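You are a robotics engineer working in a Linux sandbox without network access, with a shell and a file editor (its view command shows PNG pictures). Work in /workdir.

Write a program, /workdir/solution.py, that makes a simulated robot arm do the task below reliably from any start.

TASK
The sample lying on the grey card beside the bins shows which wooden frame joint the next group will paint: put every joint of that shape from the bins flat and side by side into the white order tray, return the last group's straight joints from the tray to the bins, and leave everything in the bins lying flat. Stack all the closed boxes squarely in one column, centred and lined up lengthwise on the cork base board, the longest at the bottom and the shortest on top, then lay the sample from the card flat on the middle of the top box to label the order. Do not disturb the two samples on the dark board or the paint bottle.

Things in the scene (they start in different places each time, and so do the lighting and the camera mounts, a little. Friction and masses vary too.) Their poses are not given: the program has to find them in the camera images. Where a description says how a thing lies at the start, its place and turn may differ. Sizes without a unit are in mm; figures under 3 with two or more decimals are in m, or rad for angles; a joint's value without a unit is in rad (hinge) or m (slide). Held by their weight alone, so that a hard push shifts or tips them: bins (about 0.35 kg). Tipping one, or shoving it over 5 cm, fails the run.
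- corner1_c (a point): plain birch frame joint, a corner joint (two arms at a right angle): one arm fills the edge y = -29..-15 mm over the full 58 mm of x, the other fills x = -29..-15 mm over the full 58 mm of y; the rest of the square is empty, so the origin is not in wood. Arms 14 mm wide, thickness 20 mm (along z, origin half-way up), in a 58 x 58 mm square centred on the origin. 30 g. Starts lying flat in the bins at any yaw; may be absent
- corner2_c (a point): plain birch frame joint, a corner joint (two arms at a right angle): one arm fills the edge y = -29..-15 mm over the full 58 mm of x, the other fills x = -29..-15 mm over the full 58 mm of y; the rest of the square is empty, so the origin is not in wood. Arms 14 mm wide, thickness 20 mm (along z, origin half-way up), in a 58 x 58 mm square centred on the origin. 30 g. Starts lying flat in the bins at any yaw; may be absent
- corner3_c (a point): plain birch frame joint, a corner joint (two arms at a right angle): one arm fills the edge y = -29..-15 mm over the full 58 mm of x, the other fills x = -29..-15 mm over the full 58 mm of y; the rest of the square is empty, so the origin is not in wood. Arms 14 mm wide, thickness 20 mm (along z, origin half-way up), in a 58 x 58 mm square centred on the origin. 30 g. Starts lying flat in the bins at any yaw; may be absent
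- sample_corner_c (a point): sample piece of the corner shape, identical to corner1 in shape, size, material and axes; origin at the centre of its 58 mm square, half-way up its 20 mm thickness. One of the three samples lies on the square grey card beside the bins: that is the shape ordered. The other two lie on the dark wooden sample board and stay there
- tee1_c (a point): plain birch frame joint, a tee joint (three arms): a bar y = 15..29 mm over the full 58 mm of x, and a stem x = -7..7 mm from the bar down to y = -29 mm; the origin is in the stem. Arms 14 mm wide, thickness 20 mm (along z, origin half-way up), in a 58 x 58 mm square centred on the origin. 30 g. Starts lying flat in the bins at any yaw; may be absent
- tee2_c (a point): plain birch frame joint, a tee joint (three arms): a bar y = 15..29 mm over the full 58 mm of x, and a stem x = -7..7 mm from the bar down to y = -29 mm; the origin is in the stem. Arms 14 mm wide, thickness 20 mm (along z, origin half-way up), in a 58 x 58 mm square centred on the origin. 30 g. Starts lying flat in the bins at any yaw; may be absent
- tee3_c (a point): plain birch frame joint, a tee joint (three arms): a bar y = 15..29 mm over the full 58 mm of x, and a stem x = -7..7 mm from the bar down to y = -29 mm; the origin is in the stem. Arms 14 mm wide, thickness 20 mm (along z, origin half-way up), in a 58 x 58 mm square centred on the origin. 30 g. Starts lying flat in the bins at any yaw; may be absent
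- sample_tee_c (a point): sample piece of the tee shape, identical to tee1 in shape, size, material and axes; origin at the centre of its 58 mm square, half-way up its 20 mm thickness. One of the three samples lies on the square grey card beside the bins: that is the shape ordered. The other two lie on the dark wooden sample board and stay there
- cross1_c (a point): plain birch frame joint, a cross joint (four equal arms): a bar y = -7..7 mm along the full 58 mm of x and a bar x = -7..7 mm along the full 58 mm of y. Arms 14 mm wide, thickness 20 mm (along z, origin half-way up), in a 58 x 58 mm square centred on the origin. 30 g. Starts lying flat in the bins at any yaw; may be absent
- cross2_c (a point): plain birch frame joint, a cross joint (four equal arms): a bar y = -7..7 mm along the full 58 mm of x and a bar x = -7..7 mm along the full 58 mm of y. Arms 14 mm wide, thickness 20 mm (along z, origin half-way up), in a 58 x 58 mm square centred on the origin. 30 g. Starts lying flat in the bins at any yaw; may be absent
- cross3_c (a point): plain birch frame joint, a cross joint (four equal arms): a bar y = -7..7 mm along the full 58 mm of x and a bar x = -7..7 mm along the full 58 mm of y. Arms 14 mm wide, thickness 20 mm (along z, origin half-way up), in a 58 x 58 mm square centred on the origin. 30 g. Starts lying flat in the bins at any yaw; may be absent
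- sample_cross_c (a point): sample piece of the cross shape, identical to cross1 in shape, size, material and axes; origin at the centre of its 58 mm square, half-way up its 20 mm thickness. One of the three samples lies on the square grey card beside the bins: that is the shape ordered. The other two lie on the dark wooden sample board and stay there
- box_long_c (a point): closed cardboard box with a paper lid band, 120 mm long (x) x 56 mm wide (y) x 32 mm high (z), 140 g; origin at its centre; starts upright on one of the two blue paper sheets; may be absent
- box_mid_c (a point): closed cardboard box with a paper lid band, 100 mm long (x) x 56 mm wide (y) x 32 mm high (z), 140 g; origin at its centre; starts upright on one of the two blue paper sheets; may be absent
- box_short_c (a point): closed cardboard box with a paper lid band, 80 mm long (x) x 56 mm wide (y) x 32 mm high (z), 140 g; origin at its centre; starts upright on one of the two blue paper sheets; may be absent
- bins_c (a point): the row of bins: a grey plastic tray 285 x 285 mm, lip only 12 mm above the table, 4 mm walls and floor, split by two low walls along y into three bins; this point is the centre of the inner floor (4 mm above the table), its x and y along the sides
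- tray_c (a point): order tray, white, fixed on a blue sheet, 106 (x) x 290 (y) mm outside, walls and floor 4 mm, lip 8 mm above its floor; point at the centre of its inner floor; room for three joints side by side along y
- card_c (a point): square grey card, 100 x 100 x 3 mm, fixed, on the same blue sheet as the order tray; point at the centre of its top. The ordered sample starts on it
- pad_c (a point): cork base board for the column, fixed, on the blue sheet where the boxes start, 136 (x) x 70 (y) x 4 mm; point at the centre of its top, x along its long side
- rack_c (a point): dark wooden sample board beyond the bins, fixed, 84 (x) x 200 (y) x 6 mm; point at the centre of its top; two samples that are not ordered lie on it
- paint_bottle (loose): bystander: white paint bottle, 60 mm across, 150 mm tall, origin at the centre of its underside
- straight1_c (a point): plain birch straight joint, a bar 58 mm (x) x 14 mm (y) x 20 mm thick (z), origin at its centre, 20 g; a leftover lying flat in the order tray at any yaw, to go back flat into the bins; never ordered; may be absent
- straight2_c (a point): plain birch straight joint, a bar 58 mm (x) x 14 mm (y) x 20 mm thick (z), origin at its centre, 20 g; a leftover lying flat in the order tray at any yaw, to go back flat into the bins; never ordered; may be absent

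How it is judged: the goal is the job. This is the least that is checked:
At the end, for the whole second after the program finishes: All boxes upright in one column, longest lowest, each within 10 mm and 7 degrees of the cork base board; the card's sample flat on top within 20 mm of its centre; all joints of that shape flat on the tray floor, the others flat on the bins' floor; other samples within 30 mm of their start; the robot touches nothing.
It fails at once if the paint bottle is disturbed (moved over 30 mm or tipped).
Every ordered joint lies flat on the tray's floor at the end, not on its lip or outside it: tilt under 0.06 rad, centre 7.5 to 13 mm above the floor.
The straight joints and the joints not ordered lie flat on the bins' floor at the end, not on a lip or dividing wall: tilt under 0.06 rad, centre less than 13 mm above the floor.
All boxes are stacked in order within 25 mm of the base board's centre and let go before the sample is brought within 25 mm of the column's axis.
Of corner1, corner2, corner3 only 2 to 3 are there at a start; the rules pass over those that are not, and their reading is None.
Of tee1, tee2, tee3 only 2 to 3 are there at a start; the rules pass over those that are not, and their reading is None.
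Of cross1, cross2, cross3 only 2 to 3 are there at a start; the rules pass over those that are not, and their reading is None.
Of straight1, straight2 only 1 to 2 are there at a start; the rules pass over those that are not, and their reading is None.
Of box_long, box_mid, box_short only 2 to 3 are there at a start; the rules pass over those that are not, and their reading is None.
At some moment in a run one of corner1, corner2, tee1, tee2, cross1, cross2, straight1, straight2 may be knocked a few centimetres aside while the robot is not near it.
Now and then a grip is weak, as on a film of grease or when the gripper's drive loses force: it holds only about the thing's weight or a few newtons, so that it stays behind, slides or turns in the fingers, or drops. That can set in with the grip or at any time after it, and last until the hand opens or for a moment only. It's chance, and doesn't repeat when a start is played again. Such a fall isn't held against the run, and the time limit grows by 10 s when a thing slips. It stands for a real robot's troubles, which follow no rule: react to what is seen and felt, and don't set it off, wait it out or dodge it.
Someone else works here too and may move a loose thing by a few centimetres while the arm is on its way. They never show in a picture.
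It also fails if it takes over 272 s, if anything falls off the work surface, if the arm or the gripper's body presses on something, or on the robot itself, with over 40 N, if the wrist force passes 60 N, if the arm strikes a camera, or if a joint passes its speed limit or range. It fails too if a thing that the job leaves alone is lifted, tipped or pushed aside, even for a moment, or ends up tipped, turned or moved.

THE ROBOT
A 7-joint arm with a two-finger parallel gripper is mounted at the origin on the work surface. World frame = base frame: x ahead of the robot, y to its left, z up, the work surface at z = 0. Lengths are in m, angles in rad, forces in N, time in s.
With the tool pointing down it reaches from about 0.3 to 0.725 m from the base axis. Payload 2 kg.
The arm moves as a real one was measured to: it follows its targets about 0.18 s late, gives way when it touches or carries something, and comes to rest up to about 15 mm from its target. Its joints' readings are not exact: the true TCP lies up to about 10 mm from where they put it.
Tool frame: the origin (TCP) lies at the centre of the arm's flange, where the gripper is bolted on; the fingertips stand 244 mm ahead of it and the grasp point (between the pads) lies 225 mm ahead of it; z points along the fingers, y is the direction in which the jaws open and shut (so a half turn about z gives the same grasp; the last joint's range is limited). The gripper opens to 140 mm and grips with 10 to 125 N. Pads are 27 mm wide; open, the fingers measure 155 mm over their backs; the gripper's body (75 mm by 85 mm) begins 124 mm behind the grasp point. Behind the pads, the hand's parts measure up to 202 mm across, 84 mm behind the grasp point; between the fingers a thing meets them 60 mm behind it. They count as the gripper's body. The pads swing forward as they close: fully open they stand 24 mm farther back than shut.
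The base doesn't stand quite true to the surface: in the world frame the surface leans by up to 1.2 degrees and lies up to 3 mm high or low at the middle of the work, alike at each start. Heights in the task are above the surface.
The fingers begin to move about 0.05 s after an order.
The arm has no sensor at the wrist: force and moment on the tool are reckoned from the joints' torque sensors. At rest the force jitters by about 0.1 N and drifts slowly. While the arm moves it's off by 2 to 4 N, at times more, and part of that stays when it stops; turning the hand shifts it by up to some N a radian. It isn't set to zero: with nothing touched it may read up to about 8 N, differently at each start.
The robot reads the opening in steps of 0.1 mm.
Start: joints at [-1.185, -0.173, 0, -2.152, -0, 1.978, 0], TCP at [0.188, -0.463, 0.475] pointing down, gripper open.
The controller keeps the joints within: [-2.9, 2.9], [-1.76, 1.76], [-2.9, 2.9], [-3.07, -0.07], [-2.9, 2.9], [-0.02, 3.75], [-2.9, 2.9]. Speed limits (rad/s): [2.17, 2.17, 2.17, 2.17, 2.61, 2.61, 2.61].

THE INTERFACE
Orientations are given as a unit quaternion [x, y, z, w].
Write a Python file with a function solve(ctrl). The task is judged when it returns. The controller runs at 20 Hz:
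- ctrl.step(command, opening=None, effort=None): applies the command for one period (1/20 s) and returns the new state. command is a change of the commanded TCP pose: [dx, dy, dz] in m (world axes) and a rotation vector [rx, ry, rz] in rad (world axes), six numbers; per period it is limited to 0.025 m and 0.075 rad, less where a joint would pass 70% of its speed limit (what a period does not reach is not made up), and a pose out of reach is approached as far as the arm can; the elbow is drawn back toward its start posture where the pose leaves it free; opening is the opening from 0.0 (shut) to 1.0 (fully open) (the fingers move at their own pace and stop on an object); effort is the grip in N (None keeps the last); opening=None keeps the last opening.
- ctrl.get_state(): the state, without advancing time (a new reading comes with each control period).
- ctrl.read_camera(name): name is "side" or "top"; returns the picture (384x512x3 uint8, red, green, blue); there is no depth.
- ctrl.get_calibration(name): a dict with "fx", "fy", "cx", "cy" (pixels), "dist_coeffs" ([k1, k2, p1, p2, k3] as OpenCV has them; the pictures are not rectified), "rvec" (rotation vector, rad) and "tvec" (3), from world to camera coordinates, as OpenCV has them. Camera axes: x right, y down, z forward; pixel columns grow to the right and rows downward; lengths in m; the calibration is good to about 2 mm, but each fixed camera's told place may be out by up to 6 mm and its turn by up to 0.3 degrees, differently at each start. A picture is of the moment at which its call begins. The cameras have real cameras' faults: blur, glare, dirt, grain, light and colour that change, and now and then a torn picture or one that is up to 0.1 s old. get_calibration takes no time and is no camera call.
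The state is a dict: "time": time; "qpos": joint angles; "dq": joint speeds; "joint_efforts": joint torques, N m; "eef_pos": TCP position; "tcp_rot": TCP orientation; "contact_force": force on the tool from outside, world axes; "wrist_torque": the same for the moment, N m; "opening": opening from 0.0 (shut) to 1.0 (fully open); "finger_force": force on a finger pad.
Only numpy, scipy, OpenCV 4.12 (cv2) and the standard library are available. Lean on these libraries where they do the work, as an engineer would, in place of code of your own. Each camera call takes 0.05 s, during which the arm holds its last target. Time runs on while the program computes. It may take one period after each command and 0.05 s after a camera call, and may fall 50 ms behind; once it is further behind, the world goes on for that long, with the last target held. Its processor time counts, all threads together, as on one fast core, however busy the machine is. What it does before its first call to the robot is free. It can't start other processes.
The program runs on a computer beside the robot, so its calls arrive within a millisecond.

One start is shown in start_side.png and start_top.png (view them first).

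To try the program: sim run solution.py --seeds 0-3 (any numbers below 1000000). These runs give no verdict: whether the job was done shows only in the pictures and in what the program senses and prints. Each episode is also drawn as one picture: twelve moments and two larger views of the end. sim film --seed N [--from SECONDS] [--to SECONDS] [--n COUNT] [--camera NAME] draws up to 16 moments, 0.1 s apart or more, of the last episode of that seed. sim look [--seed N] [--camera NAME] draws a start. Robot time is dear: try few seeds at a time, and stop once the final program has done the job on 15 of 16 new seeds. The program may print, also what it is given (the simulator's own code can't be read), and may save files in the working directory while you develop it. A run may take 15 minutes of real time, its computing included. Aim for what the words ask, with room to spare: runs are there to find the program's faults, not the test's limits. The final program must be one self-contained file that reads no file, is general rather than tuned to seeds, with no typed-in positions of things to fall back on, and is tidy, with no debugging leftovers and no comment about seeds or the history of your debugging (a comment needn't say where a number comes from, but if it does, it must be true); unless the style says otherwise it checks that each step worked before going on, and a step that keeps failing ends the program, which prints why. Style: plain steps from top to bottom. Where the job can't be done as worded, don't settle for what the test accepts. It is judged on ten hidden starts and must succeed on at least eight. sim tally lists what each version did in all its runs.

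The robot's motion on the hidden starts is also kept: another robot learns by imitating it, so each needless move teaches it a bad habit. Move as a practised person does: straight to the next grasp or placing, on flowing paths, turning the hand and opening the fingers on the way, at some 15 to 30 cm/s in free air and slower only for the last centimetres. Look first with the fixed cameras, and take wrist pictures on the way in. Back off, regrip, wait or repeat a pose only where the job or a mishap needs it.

View /workdir/start_side.png

View /workdir/start_top.png

```bash
cd /workdir; ls -la; sim --help; sim run --help; sim look --help; sim film --help; nproc; python3 -c "import cv2,scipy,numpy;print(cv2.__version__,scipy.__version__,numpy.__version__)"; pip list 2>/dev/null
```

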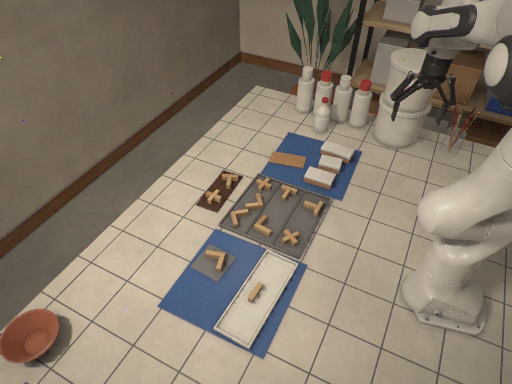

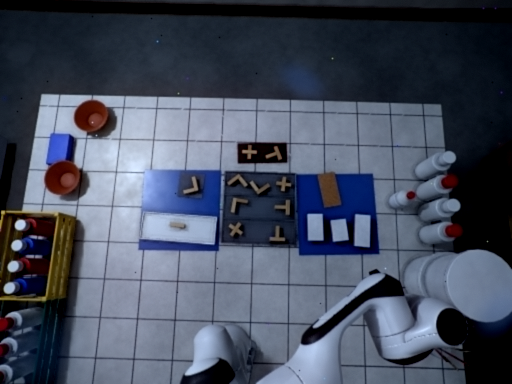

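```text
total 528
drwxr-xr-x  3 agent agent   4096 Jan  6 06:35 .
drwxr-xr-x 23 root  root    4096 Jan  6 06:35 ..
drwxr-xr-x  2 agent agent   4096 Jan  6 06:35 pics
-rw-r--r--  1 agent agent 299317 Jan  1  1970 start_side.png
-rw-r--r--  1 agent agent 224288 Jan  1  1970 start_top.png
usage: sim [-h] {run,look,film,tally} ...

positional arguments:
  {run,look,film,tally}

options:
  -h, --help            show this help message and exit
usage: sim run [-h] [--seeds SEEDS] [--film] program

positional arguments:
  program

options:
  -h, --help     show this help message and exit
  --seeds SEEDS
  --film
usage: sim look [-h] [--seed SEED] [--camera CAMERA]

options:
  -h, --help       show this help message and exit
  --seed SEED
  --camera CAMERA
usage: sim film [-h] [--seed SEED] [--from START] [--to STOP] [--n N]
                [--camera CAMERA]

options:
  -h, --help       show this help message and exit
  --seed SEED
  --from START
  --to STOP
  --n N
  --camera CAMERA
4
4.12.0 1.16.1 2.3.5
```

```bash
cd /workdir; mkdir -p d; cat > probe.py <<'E'
import numpy as np, cv2, pickle, time, os
def solve(ctrl):
    s=ctrl.get_state(); print(s)
    cal={n:ctrl.get_calibration(n) for n in('side','top')}
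    print(cal)
    ims={n:[] for n in cal}
    for i in range(6):
        for n in cal: ims[n].append(ctrl.read_camera(n))
    k=len([f for f in os.listdir('d') if f.startswith('p')])
    pickle.dump((cal,ims,s),open('d/p%d_%d.pkl'%(k,os.getpid()),'wb'))
    print(k,ctrl.get_state()['time'])
E
sim run probe.py --seeds 0-1; ls d pics; sim tally
```

```text
seed 0: ran (1.9 s)
  peaks (forces smoothed over 0.04 s; joint_speed as a share of its limit): {'wrist_N': 0.07, 'joint_speed': 0.0}
  printed:
    {'time': 0.0, 'qpos': array([-1.18501202e+00, -1.74362046e-01,  2.39273230e-05, -2.15073733e+00,
           -1.06328968e-07,  1.97805913e+00,  2.22401488e-05]), 'dq': array([-0.00187163, -0.00028671, -0.0012438 , -0.00012119,  0.00097926,
            0.00297168,  0.00032491]), 'joint_efforts': array([ -1.39206166, -27.36535445,  -1.52530854,  26.04989878,
             0.25237296,   3.28161098,   0.24123541]), 'eef_pos': array([ 0.18815725, -0.46325412,  0.47600265]), 'tcp_rot': array([ 8.29543914e-01, -5.58440852e-01,  6.97237220e-04,  4.71911520e-04]), 'contact_force': array([ 2.15674221,  2.40985927, -3.92581168]), 'wrist_torque': array([ 0.37457398, -0.16710097,  0.10231941]), 'finger_force': 0.0, 'opening': 1.0}
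    {'side': {'fx': 370.49066666666664, 'fy': 370.3306666666667, 'cx': 255.6653333333333, 'cy': 195.94799999999998, 'dist_coeffs': array([-7.390e-03, -5.318e-02, -5.800e-04,  2.000e-05,  3.621e-02]), 'rvec': array([ 0.66012905, -2.66451621,  1.14535301]), 'tvec': array([0.46183337, 0.27540615, 1.00593592])}, 'top': {'fx': 350.6773333333333, 'fy': 350.6773333333333, 'cx': 255.5, 'cy': 191.5, 'dist_coeffs': array([-0.05,  0.06,  0.  ,  0.  ,  0.  ]), 'rvec': array([ 2.08786662, -2.13428696,  0.23014   ]), 'tvec': array([-0.08586339,  0.56855797,  1.26376637])}}
    1 0.6
seed 1: ran (1.9 s)
  peaks (forces smoothed over 0.04 s; joint_speed as a share of its limit): {'wrist_N': 0.07, 'joint_speed': 0.0}
  printed:
    {'time': 0.0, 'qpos': array([-1.18499768e+00, -1.74348908e-01,  3.93565974e-06, -2.15075160e+00,
            3.94317936e-06,  1.97809705e+00, -6.09435437e-06]), 'dq': array([-0.00160513,  0.00039009,  0.00223314,  0.00145538,  0.00120802,
            0.00158837,  0.00084702]), 'joint_efforts': array([  0.92863908, -26.29353783,   0.81674331,  23.55638677,
             0.76190315,   2.24425749,   0.0954144 ]), 'eef_pos': array([ 0.1881558 , -0.4632583 ,  0.47599266]), 'tcp_rot': array([ 8.29549880e-01, -5.58431983e-01,  7.03595820e-04,  4.71876753e-04]), 'contact_force': array([-0.12057944, -3.5347051 , -1.04570765]), 'wrist_torque': array([-0.00626371,  0.00717396, -0.03991739]), 'finger_force': 0.0, 'opening': 1.0}
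    {'side': {'fx': 370.49066666666664, 'fy': 370.3306666666667, 'cx': 255.6653333333333, 'cy': 195.94799999999998, 'dist_coeffs': array([-7.390e-03, -5.318e-02, -5.800e-04,  2.000e-05,  3.621e-02]), 'rvec': array([ 0.59827515, -2.67247044,  1.12780265]), 'tvec': array([0.47622669, 0.24954131, 1.02846035])}, 'top': {'fx': 350.6773333333333, 'fy': 350.6773333333333, 'cx': 255.5, 'cy': 191.5, 'dist_coeffs': array([-0.05,  0.06,  0.  ,  0.  ,  0.  ]), 'rvec': array([ 2.0656193 , -2.14378987,  0.23034644]), 'tvec': array([-0.06155106,  0.56513249,  1.28482199])}}
    0 0.6
2 run
d:
p0_868.pkl
p1_867.pkl

pics:
version 1, probe.py: 2 runs, on seeds 0-1; peak wrist force 0 N, highest fall 0 mm, largest shift of a thing to be left alone 0 mm
The program as it stands hasn't run.
```

```bash
cd /workdir; rm d/*; cat > probe.py <<'E'
import numpy as np, cv2, pickle, time, os
def solve(ctrl):
    s=ctrl.get_state()
    cal={n:ctrl.get_calibration(n) for n in('side','top')}
    ims={n:[] for n in cal}
    for i in range(6):
        for n in cal: ims[n].append(ctrl.read_camera(n))
    k=len([f for f in os.listdir('d') if f.startswith('p')])
    pickle.dump((cal,ims,s),open('d/p%d.pkl'%k,'wb'))
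E
for i in 0 1 2 3 4 5 6 7 8 9 10 11; do sim run probe.py --seeds $i | head -1; done; ls d pics; sim look --seed 0; ls pics
cat > v.py <<'E'
import pickle,numpy as np,cv2
from scipy.spatial.transform import Rotation as R
def ortho(im,c,z=0,res=0.001,xr=(0.25,0.85),yr=(-0.6,0.6)):
    xs=np.arange(xr[1],xr[0],-res); ys=np.arange(yr[1],yr[0],-res)
    X,Y=np.meshgrid(xs,ys,indexing='ij')
    P=np.stack([X,Y,np.full_like(X,z)],-1).reshape(-1,3)
    K=np.array([[c['fx'],0,c['cx']],[0,c['fy'],c['cy']],[0,0,1]])
    uv=cv2.projectPoints(P,c['rvec'],c['tvec'],K,c['dist_coeffs'])[0].reshape(X.shape+(2,)).astype(np.float32)
    return cv2.remap(im,uv[...,0],uv[...,1],cv2.INTER_CUBIC)
if __name__=='__main__':
  for g in range(3):
    rows=[]
    for k in range(4*g,4*g+4):
        cal,ims,s=pickle.load(open(f'd/p{k}.pkl','rb'))
        for n in cal: print(k,n,-R.from_rotvec(cal[n]['rvec']).inv().apply(cal[n]['tvec']))
        rows.append(np.hstack([ortho(np.median(ims[n],0).astype(np.uint8),cal[n],res=0.00125) for n in cal]))
    cv2.imwrite(f'o{g}.png',np.vstack(rows)[...,::-1])
E
python3 v.py
```

View /workdir/o0.png

```text
seed 0: ran (1.9 s)
seed 1: ran (1.9 s)
seed 2: ran (1.9 s)
seed 3: ran (1.9 s)
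seed 4: ran (1.9 s)
seed 5: ran (1.9 s)
seed 6: ran (1.9 s)
seed 7: ran (1.9 s)
seed 8: ran (1.9 s)
seed 9: ran (1.9 s)
seed 10: ran (1.9 s)
seed 11: ran (1.9 s)
d:
p0.pkl
p1.pkl
p10.pkl
p11.pkl
p2.pkl
p3.pkl
p4.pkl
p5.pkl
p6.pkl
p7.pkl
p8.pkl
p9.pkl

pics:
picture: /workdir/pics/look_1.png
look_1.png
0 side [0.18065083 0.69658403 0.8849755 ]
0 top [ 0.28703475 -0.08932726  1.35549542]
1 side [0.18029516 0.71097523 0.89933381]
1 top [ 0.26964249 -0.07866343  1.37660299]
2 side [0.176686   0.71500068 0.92109302]
2 top [ 0.28110016 -0.06168543  1.38177719]
3 side [0.16020104 0.7204414  0.88567812]
3 top [ 0.2941348  -0.07847974  1.38268993]
4 side [0.19600691 0.68389514 0.91390943]
4 top [ 0.27071698 -0.09175155  1.3800428 ]
5 side [0.16334995 0.70768804 0.90488468]
5 top [ 0.27954726 -0.06685926  1.36755995]
6 side [0.18087438 0.69720351 0.89823344]
6 top [ 0.30672679 -0.09284671  1.36993476]
7 side [0.16232054 0.69241337 0.90552864]
7 top [ 0.26635269 -0.08815959  1.36067772]
8 side [0.19545472 0.69840325 0.92349217]
8 top [ 0.30157254 -0.07021784  1.37226958]
9 side [0.19388616 0.7132128  0.90750262]
9 top [ 0.28003359 -0.07933884  1.38124195]
10 side [0.19792604 0.71560088 0.92380091]
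10 top [ 0.30650429 -0.08833672  1.38673   ]
11 side [0.18762589 0.69468533 0.92749998]
11 top [ 0.27666104 -0.08676042  1.387155  ]
```

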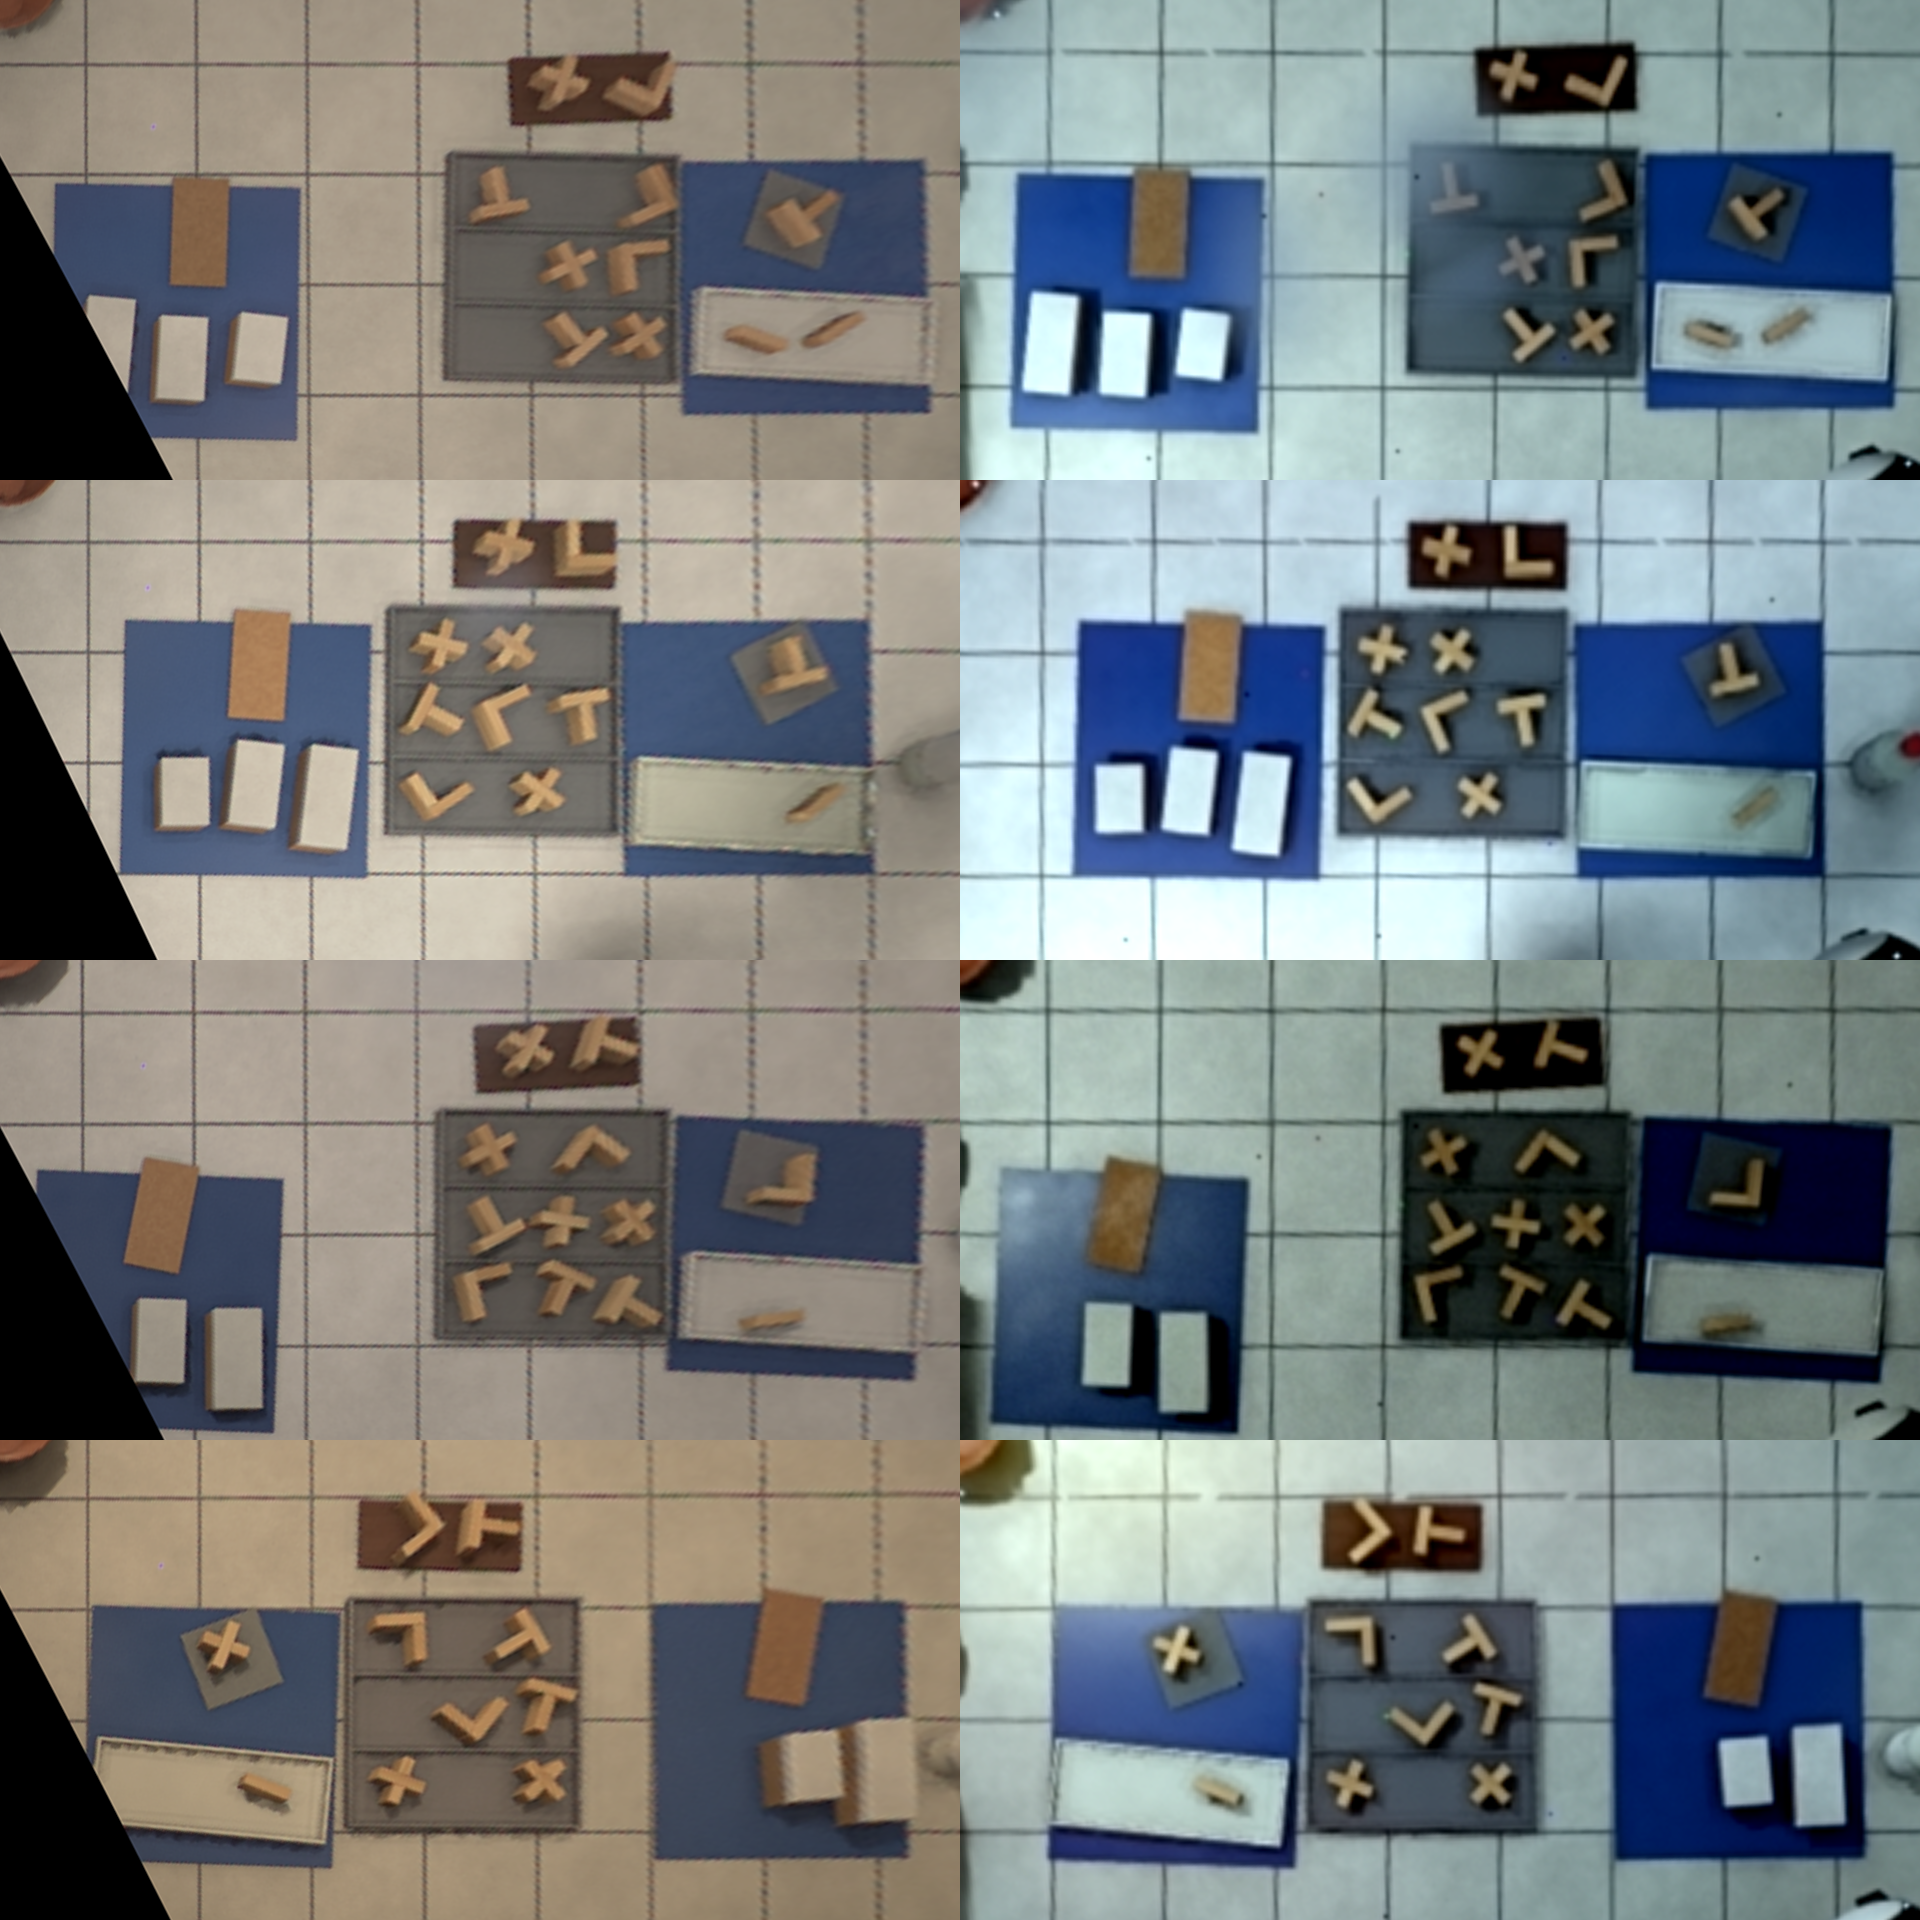

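View /workdir/o1.png

View /workdir/o2.png

View /workdir/pics/look_1.png

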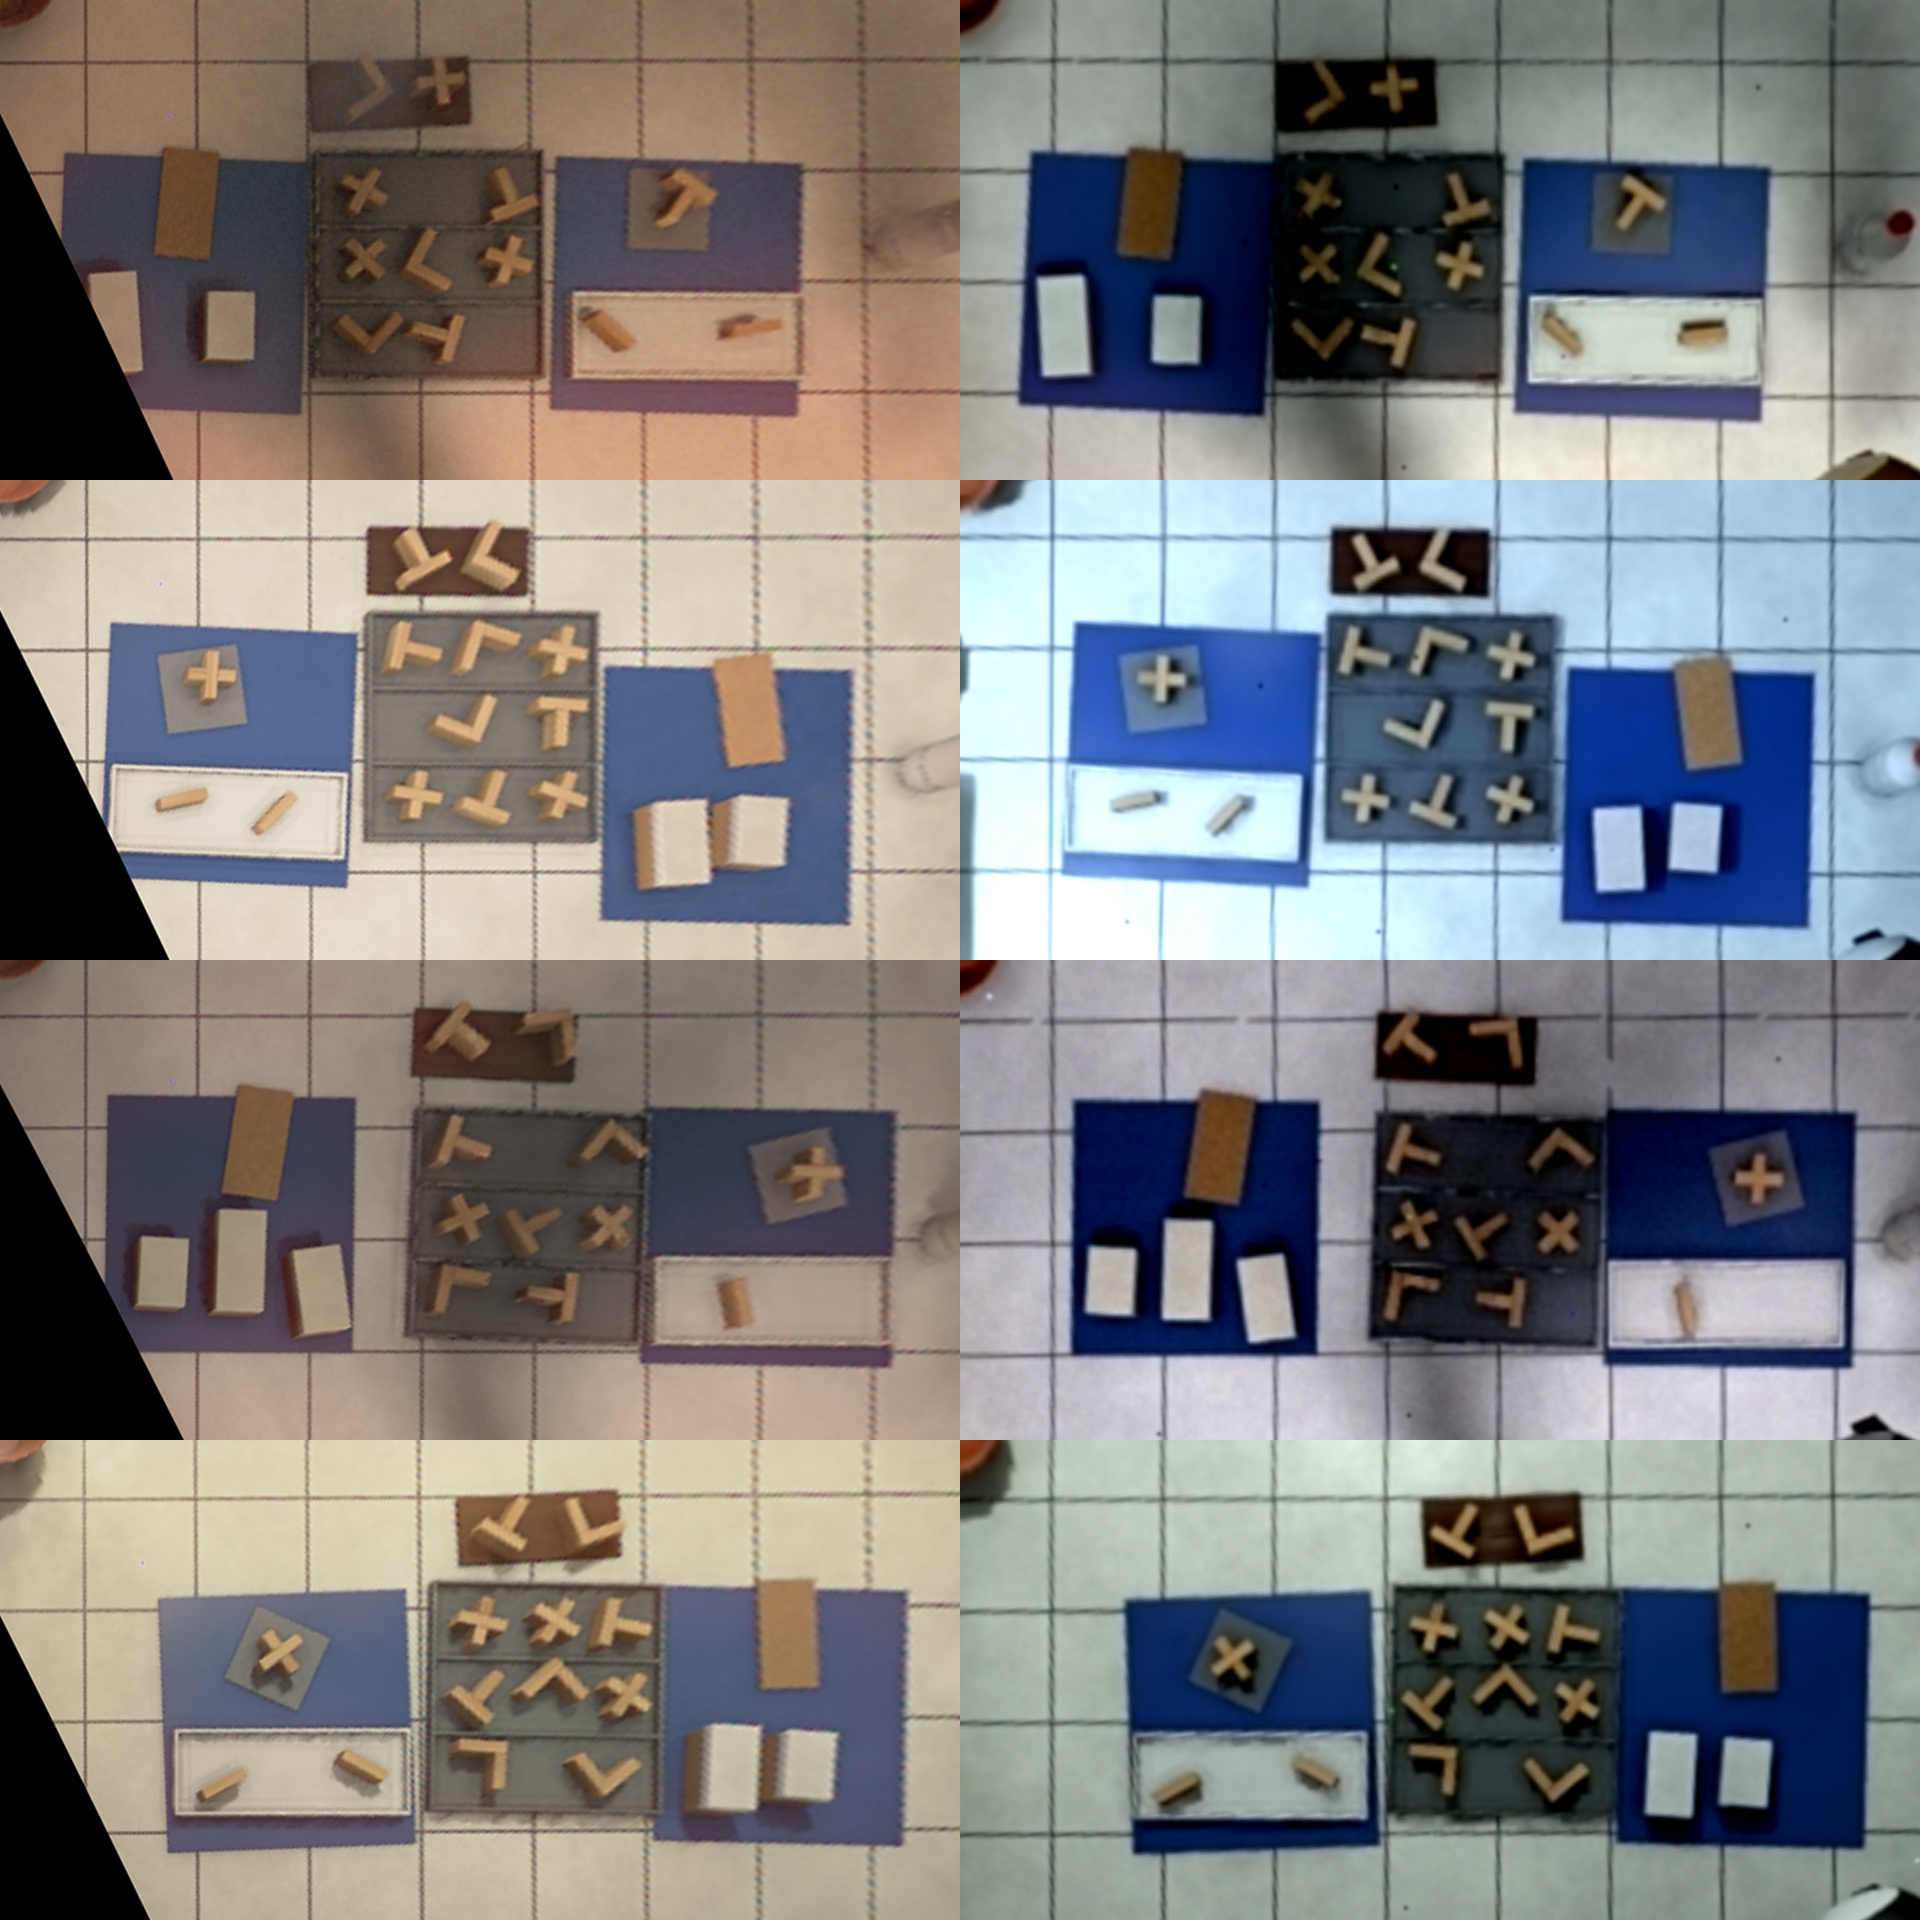

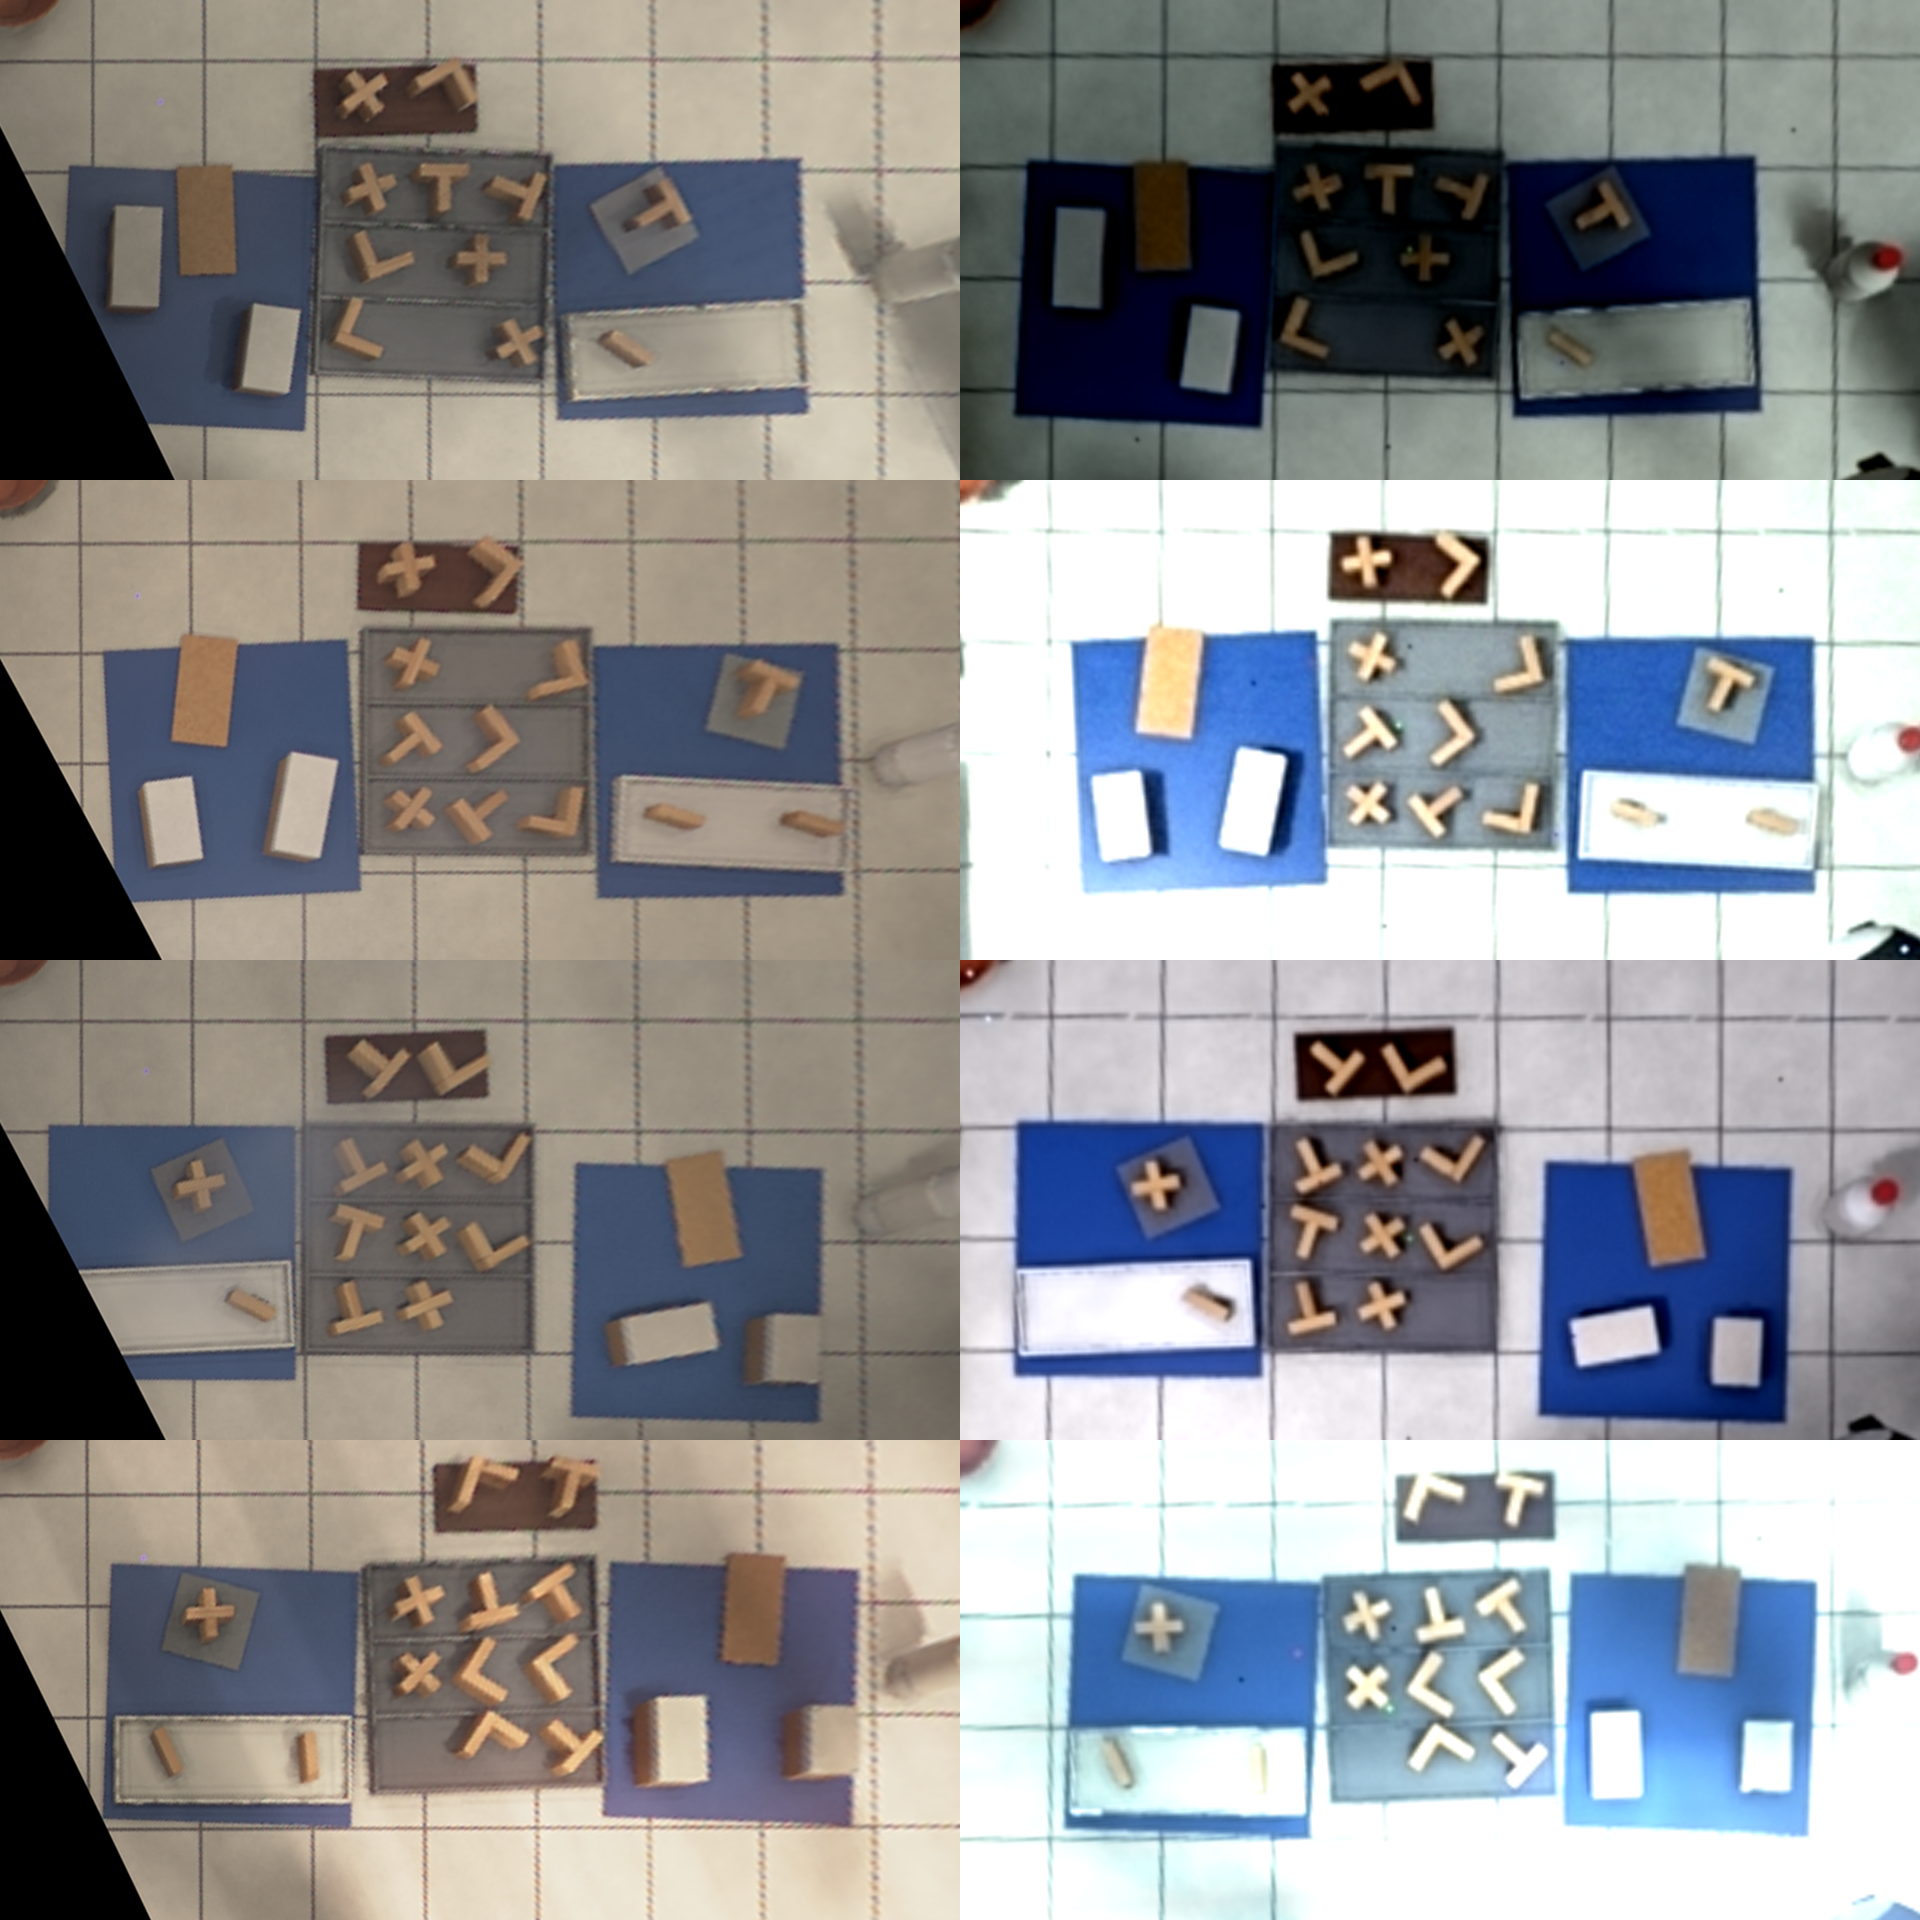

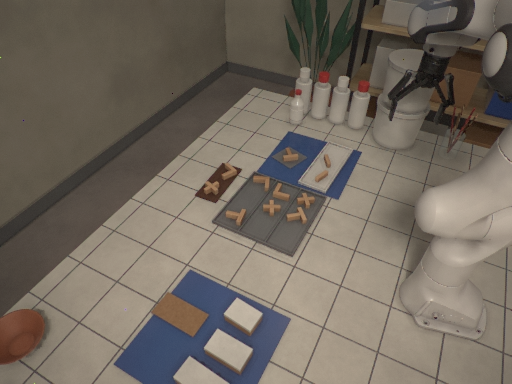

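```bash
cd /workdir; mkdir -p e; cat > exp1.py <<'E'
import numpy as np, cv2, pickle, os
from scipy.spatial.transform import Rotation as R
def solve(ctrl):
    s=ctrl.get_state()
    cal={n:ctrl.get_calibration(n) for n in('side','top')}
    log=[];shots=[];touch=[]
    cmd=np.r_[s['eef_pos'],-1.185]
    def step(c,op=None):
        nonlocal cmd
        d=c-cmd; s=ctrl.step([*d[:3],0,0,d[3]],op); cmd=c.copy(); log.append((cmd.copy(),s)); return s
    def go(t,op=None,v=0.25):
        a=cmd.copy(); t=np.array(t,float)
        T=max(np.linalg.norm(t[:3]-a[:3])/v*1.5,abs(t[3]-a[3])/0.7,0.5); n=int(T*20)
        for i in range(1,n+1):
            u=i/n; step(a+(t-a)*(u*u*(3-2*u)),op)
    def wait(n):
        for i in range(n): step(cmd)
    def shot():
        shots.append((ctrl.get_state(),{n:[ctrl.read_camera(n) for i in range(2)] for n in cal}))
    shot()
    for x,y,yaw in [(0.30,-0.33,-1.0),(0.60,-0.275,0),(0.31,-0.1,0),(0.33,0.14,1.0),(0.5,0.14,-1.0),(0.68,0.14,0),(0.55,0.45,0.5)]:
        go([x,y,0.31,yaw],0.4); wait(14); shot()
        go([x,y,0.275,yaw],0.0); wait(10)
        f0=np.mean([l[1]['contact_force'] for l in log[-4:]],0)
        for i in range(90):
            s=step(cmd-[0,0,0.0008,0])
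            if s['contact_force'][2]-f0[2]>8: break
        touch.append(len(log)); wait(4); shot()
        print(x,y,s['eef_pos'],cmd,s['contact_force']-f0)
        go([x,y,0.32,yaw])
    for yaw,op in [(0,1),(0,0.6),(0,0.3),(1.2,0.3),(1.2,0.6),(1.2,1),(2.0,0.6),(0.5,0.6)]:
        go([0.45,0.16,0.30,yaw],op); wait(12); shot()
    k=len(os.listdir('e'))
    pickle.dump((cal,log,shots,touch),open('e/e%d.pkl'%k,'wb'))
E
sim run exp1.py --seeds 0; sim run exp1.py --seeds 2; ls e pics
```

```text
seed 0: ran (67.69 s, 0.09 s of it while the program computed)
  peaks (forces smoothed over 0.04 s; joint_speed as a share of its limit): {'wrist_N': 14.11, 'joint_speed': 0.42}; upsets: ['tee2 knocked at 47.9 s']
  printed:
    0.3 -0.33 [ 0.3018487  -0.33217049  0.24676905] [ 0.3    -0.33    0.2318 -1.    ] [-0.53317378  2.85285484  8.60038436]
    0.6 -0.275 [ 0.59946354 -0.27290459  0.24936892] [ 0.6   -0.275  0.243  0.   ] [-1.17773508  2.31965191  9.07356858]
    0.31 -0.1 [ 0.31257561 -0.10460415  0.24517623] [ 0.31   -0.1     0.2382  0.    ] [-6.77222794  3.26257396 18.85404352]
    0.33 0.14 [0.33468861 0.140001   0.24407715] [0.33   0.14   0.2374 1.    ] [-4.58571542 -2.63106066 15.72835163]
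    0.5 0.14 [0.50087909 0.13898732 0.24422051] [ 0.5     0.14    0.2302 -1.    ] [-2.66970054 -1.02076459  8.02069933]
    0.68 0.14 [0.67876607 0.14062271 0.24430738] [0.68  0.14  0.223 0.   ] [-2.90012881 -1.39479875  8.23750723]
    0.55 0.45 [0.54953126 0.4486259  0.24682472] [0.55   0.45   0.2262 0.5   ] [-0.5803323  -3.42733664  8.34064024]
seed 0 drawn, picture: /workdir/pics/film_15_0.png
1 run
seed 2: ran (66.59 s, 0.09 s of it while the program computed)
  peaks (forces smoothed over 0.04 s; joint_speed as a share of its limit): {'wrist_N': 14.15, 'joint_speed': 0.42}; upsets: ['straight2 knocked at 53.3 s']
  printed:
    0.3 -0.33 [ 0.30184511 -0.33227658  0.24686077] [ 0.3    -0.33    0.2382 -1.    ] [-3.45955809  2.13099119  8.31343048]
    0.6 -0.275 [ 0.59946293 -0.27288518  0.2493507 ] [ 0.6   -0.275  0.243  0.   ] [-2.24832237  1.16917863 11.84293894]
    0.31 -0.1 [ 0.31255956 -0.10458828  0.2451688 ] [ 0.31   -0.1     0.2382  0.    ] [-6.54402683  1.0662137  18.84974013]
    0.33 0.14 [0.33468997 0.140005   0.24408927] [0.33   0.14   0.2374 1.    ] [-1.93781225 -0.92616393 14.1382167 ]
    0.5 0.14 [0.50091574 0.13882404 0.24421725] [ 0.5     0.14    0.2382 -1.    ] [-2.7763475  -2.26319544  8.60979467]
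    0.68 0.14 [0.67876572 0.14058552 0.24434592] [0.68   0.14   0.2246 0.    ] [-3.27107198  0.83184047  8.15379627]
    0.55 0.45 [0.5495048  0.44864641 0.24685224] [0.55   0.45   0.2278 0.5   ] [-2.17718981 -1.25196427  8.30896391]
seed 2 drawn, picture: /workdir/pics/film_16_2.png
1 run
e:
e0.pkl
e1.pkl

pics:
film_15_0.png
film_16_2.png
look_1.png
```

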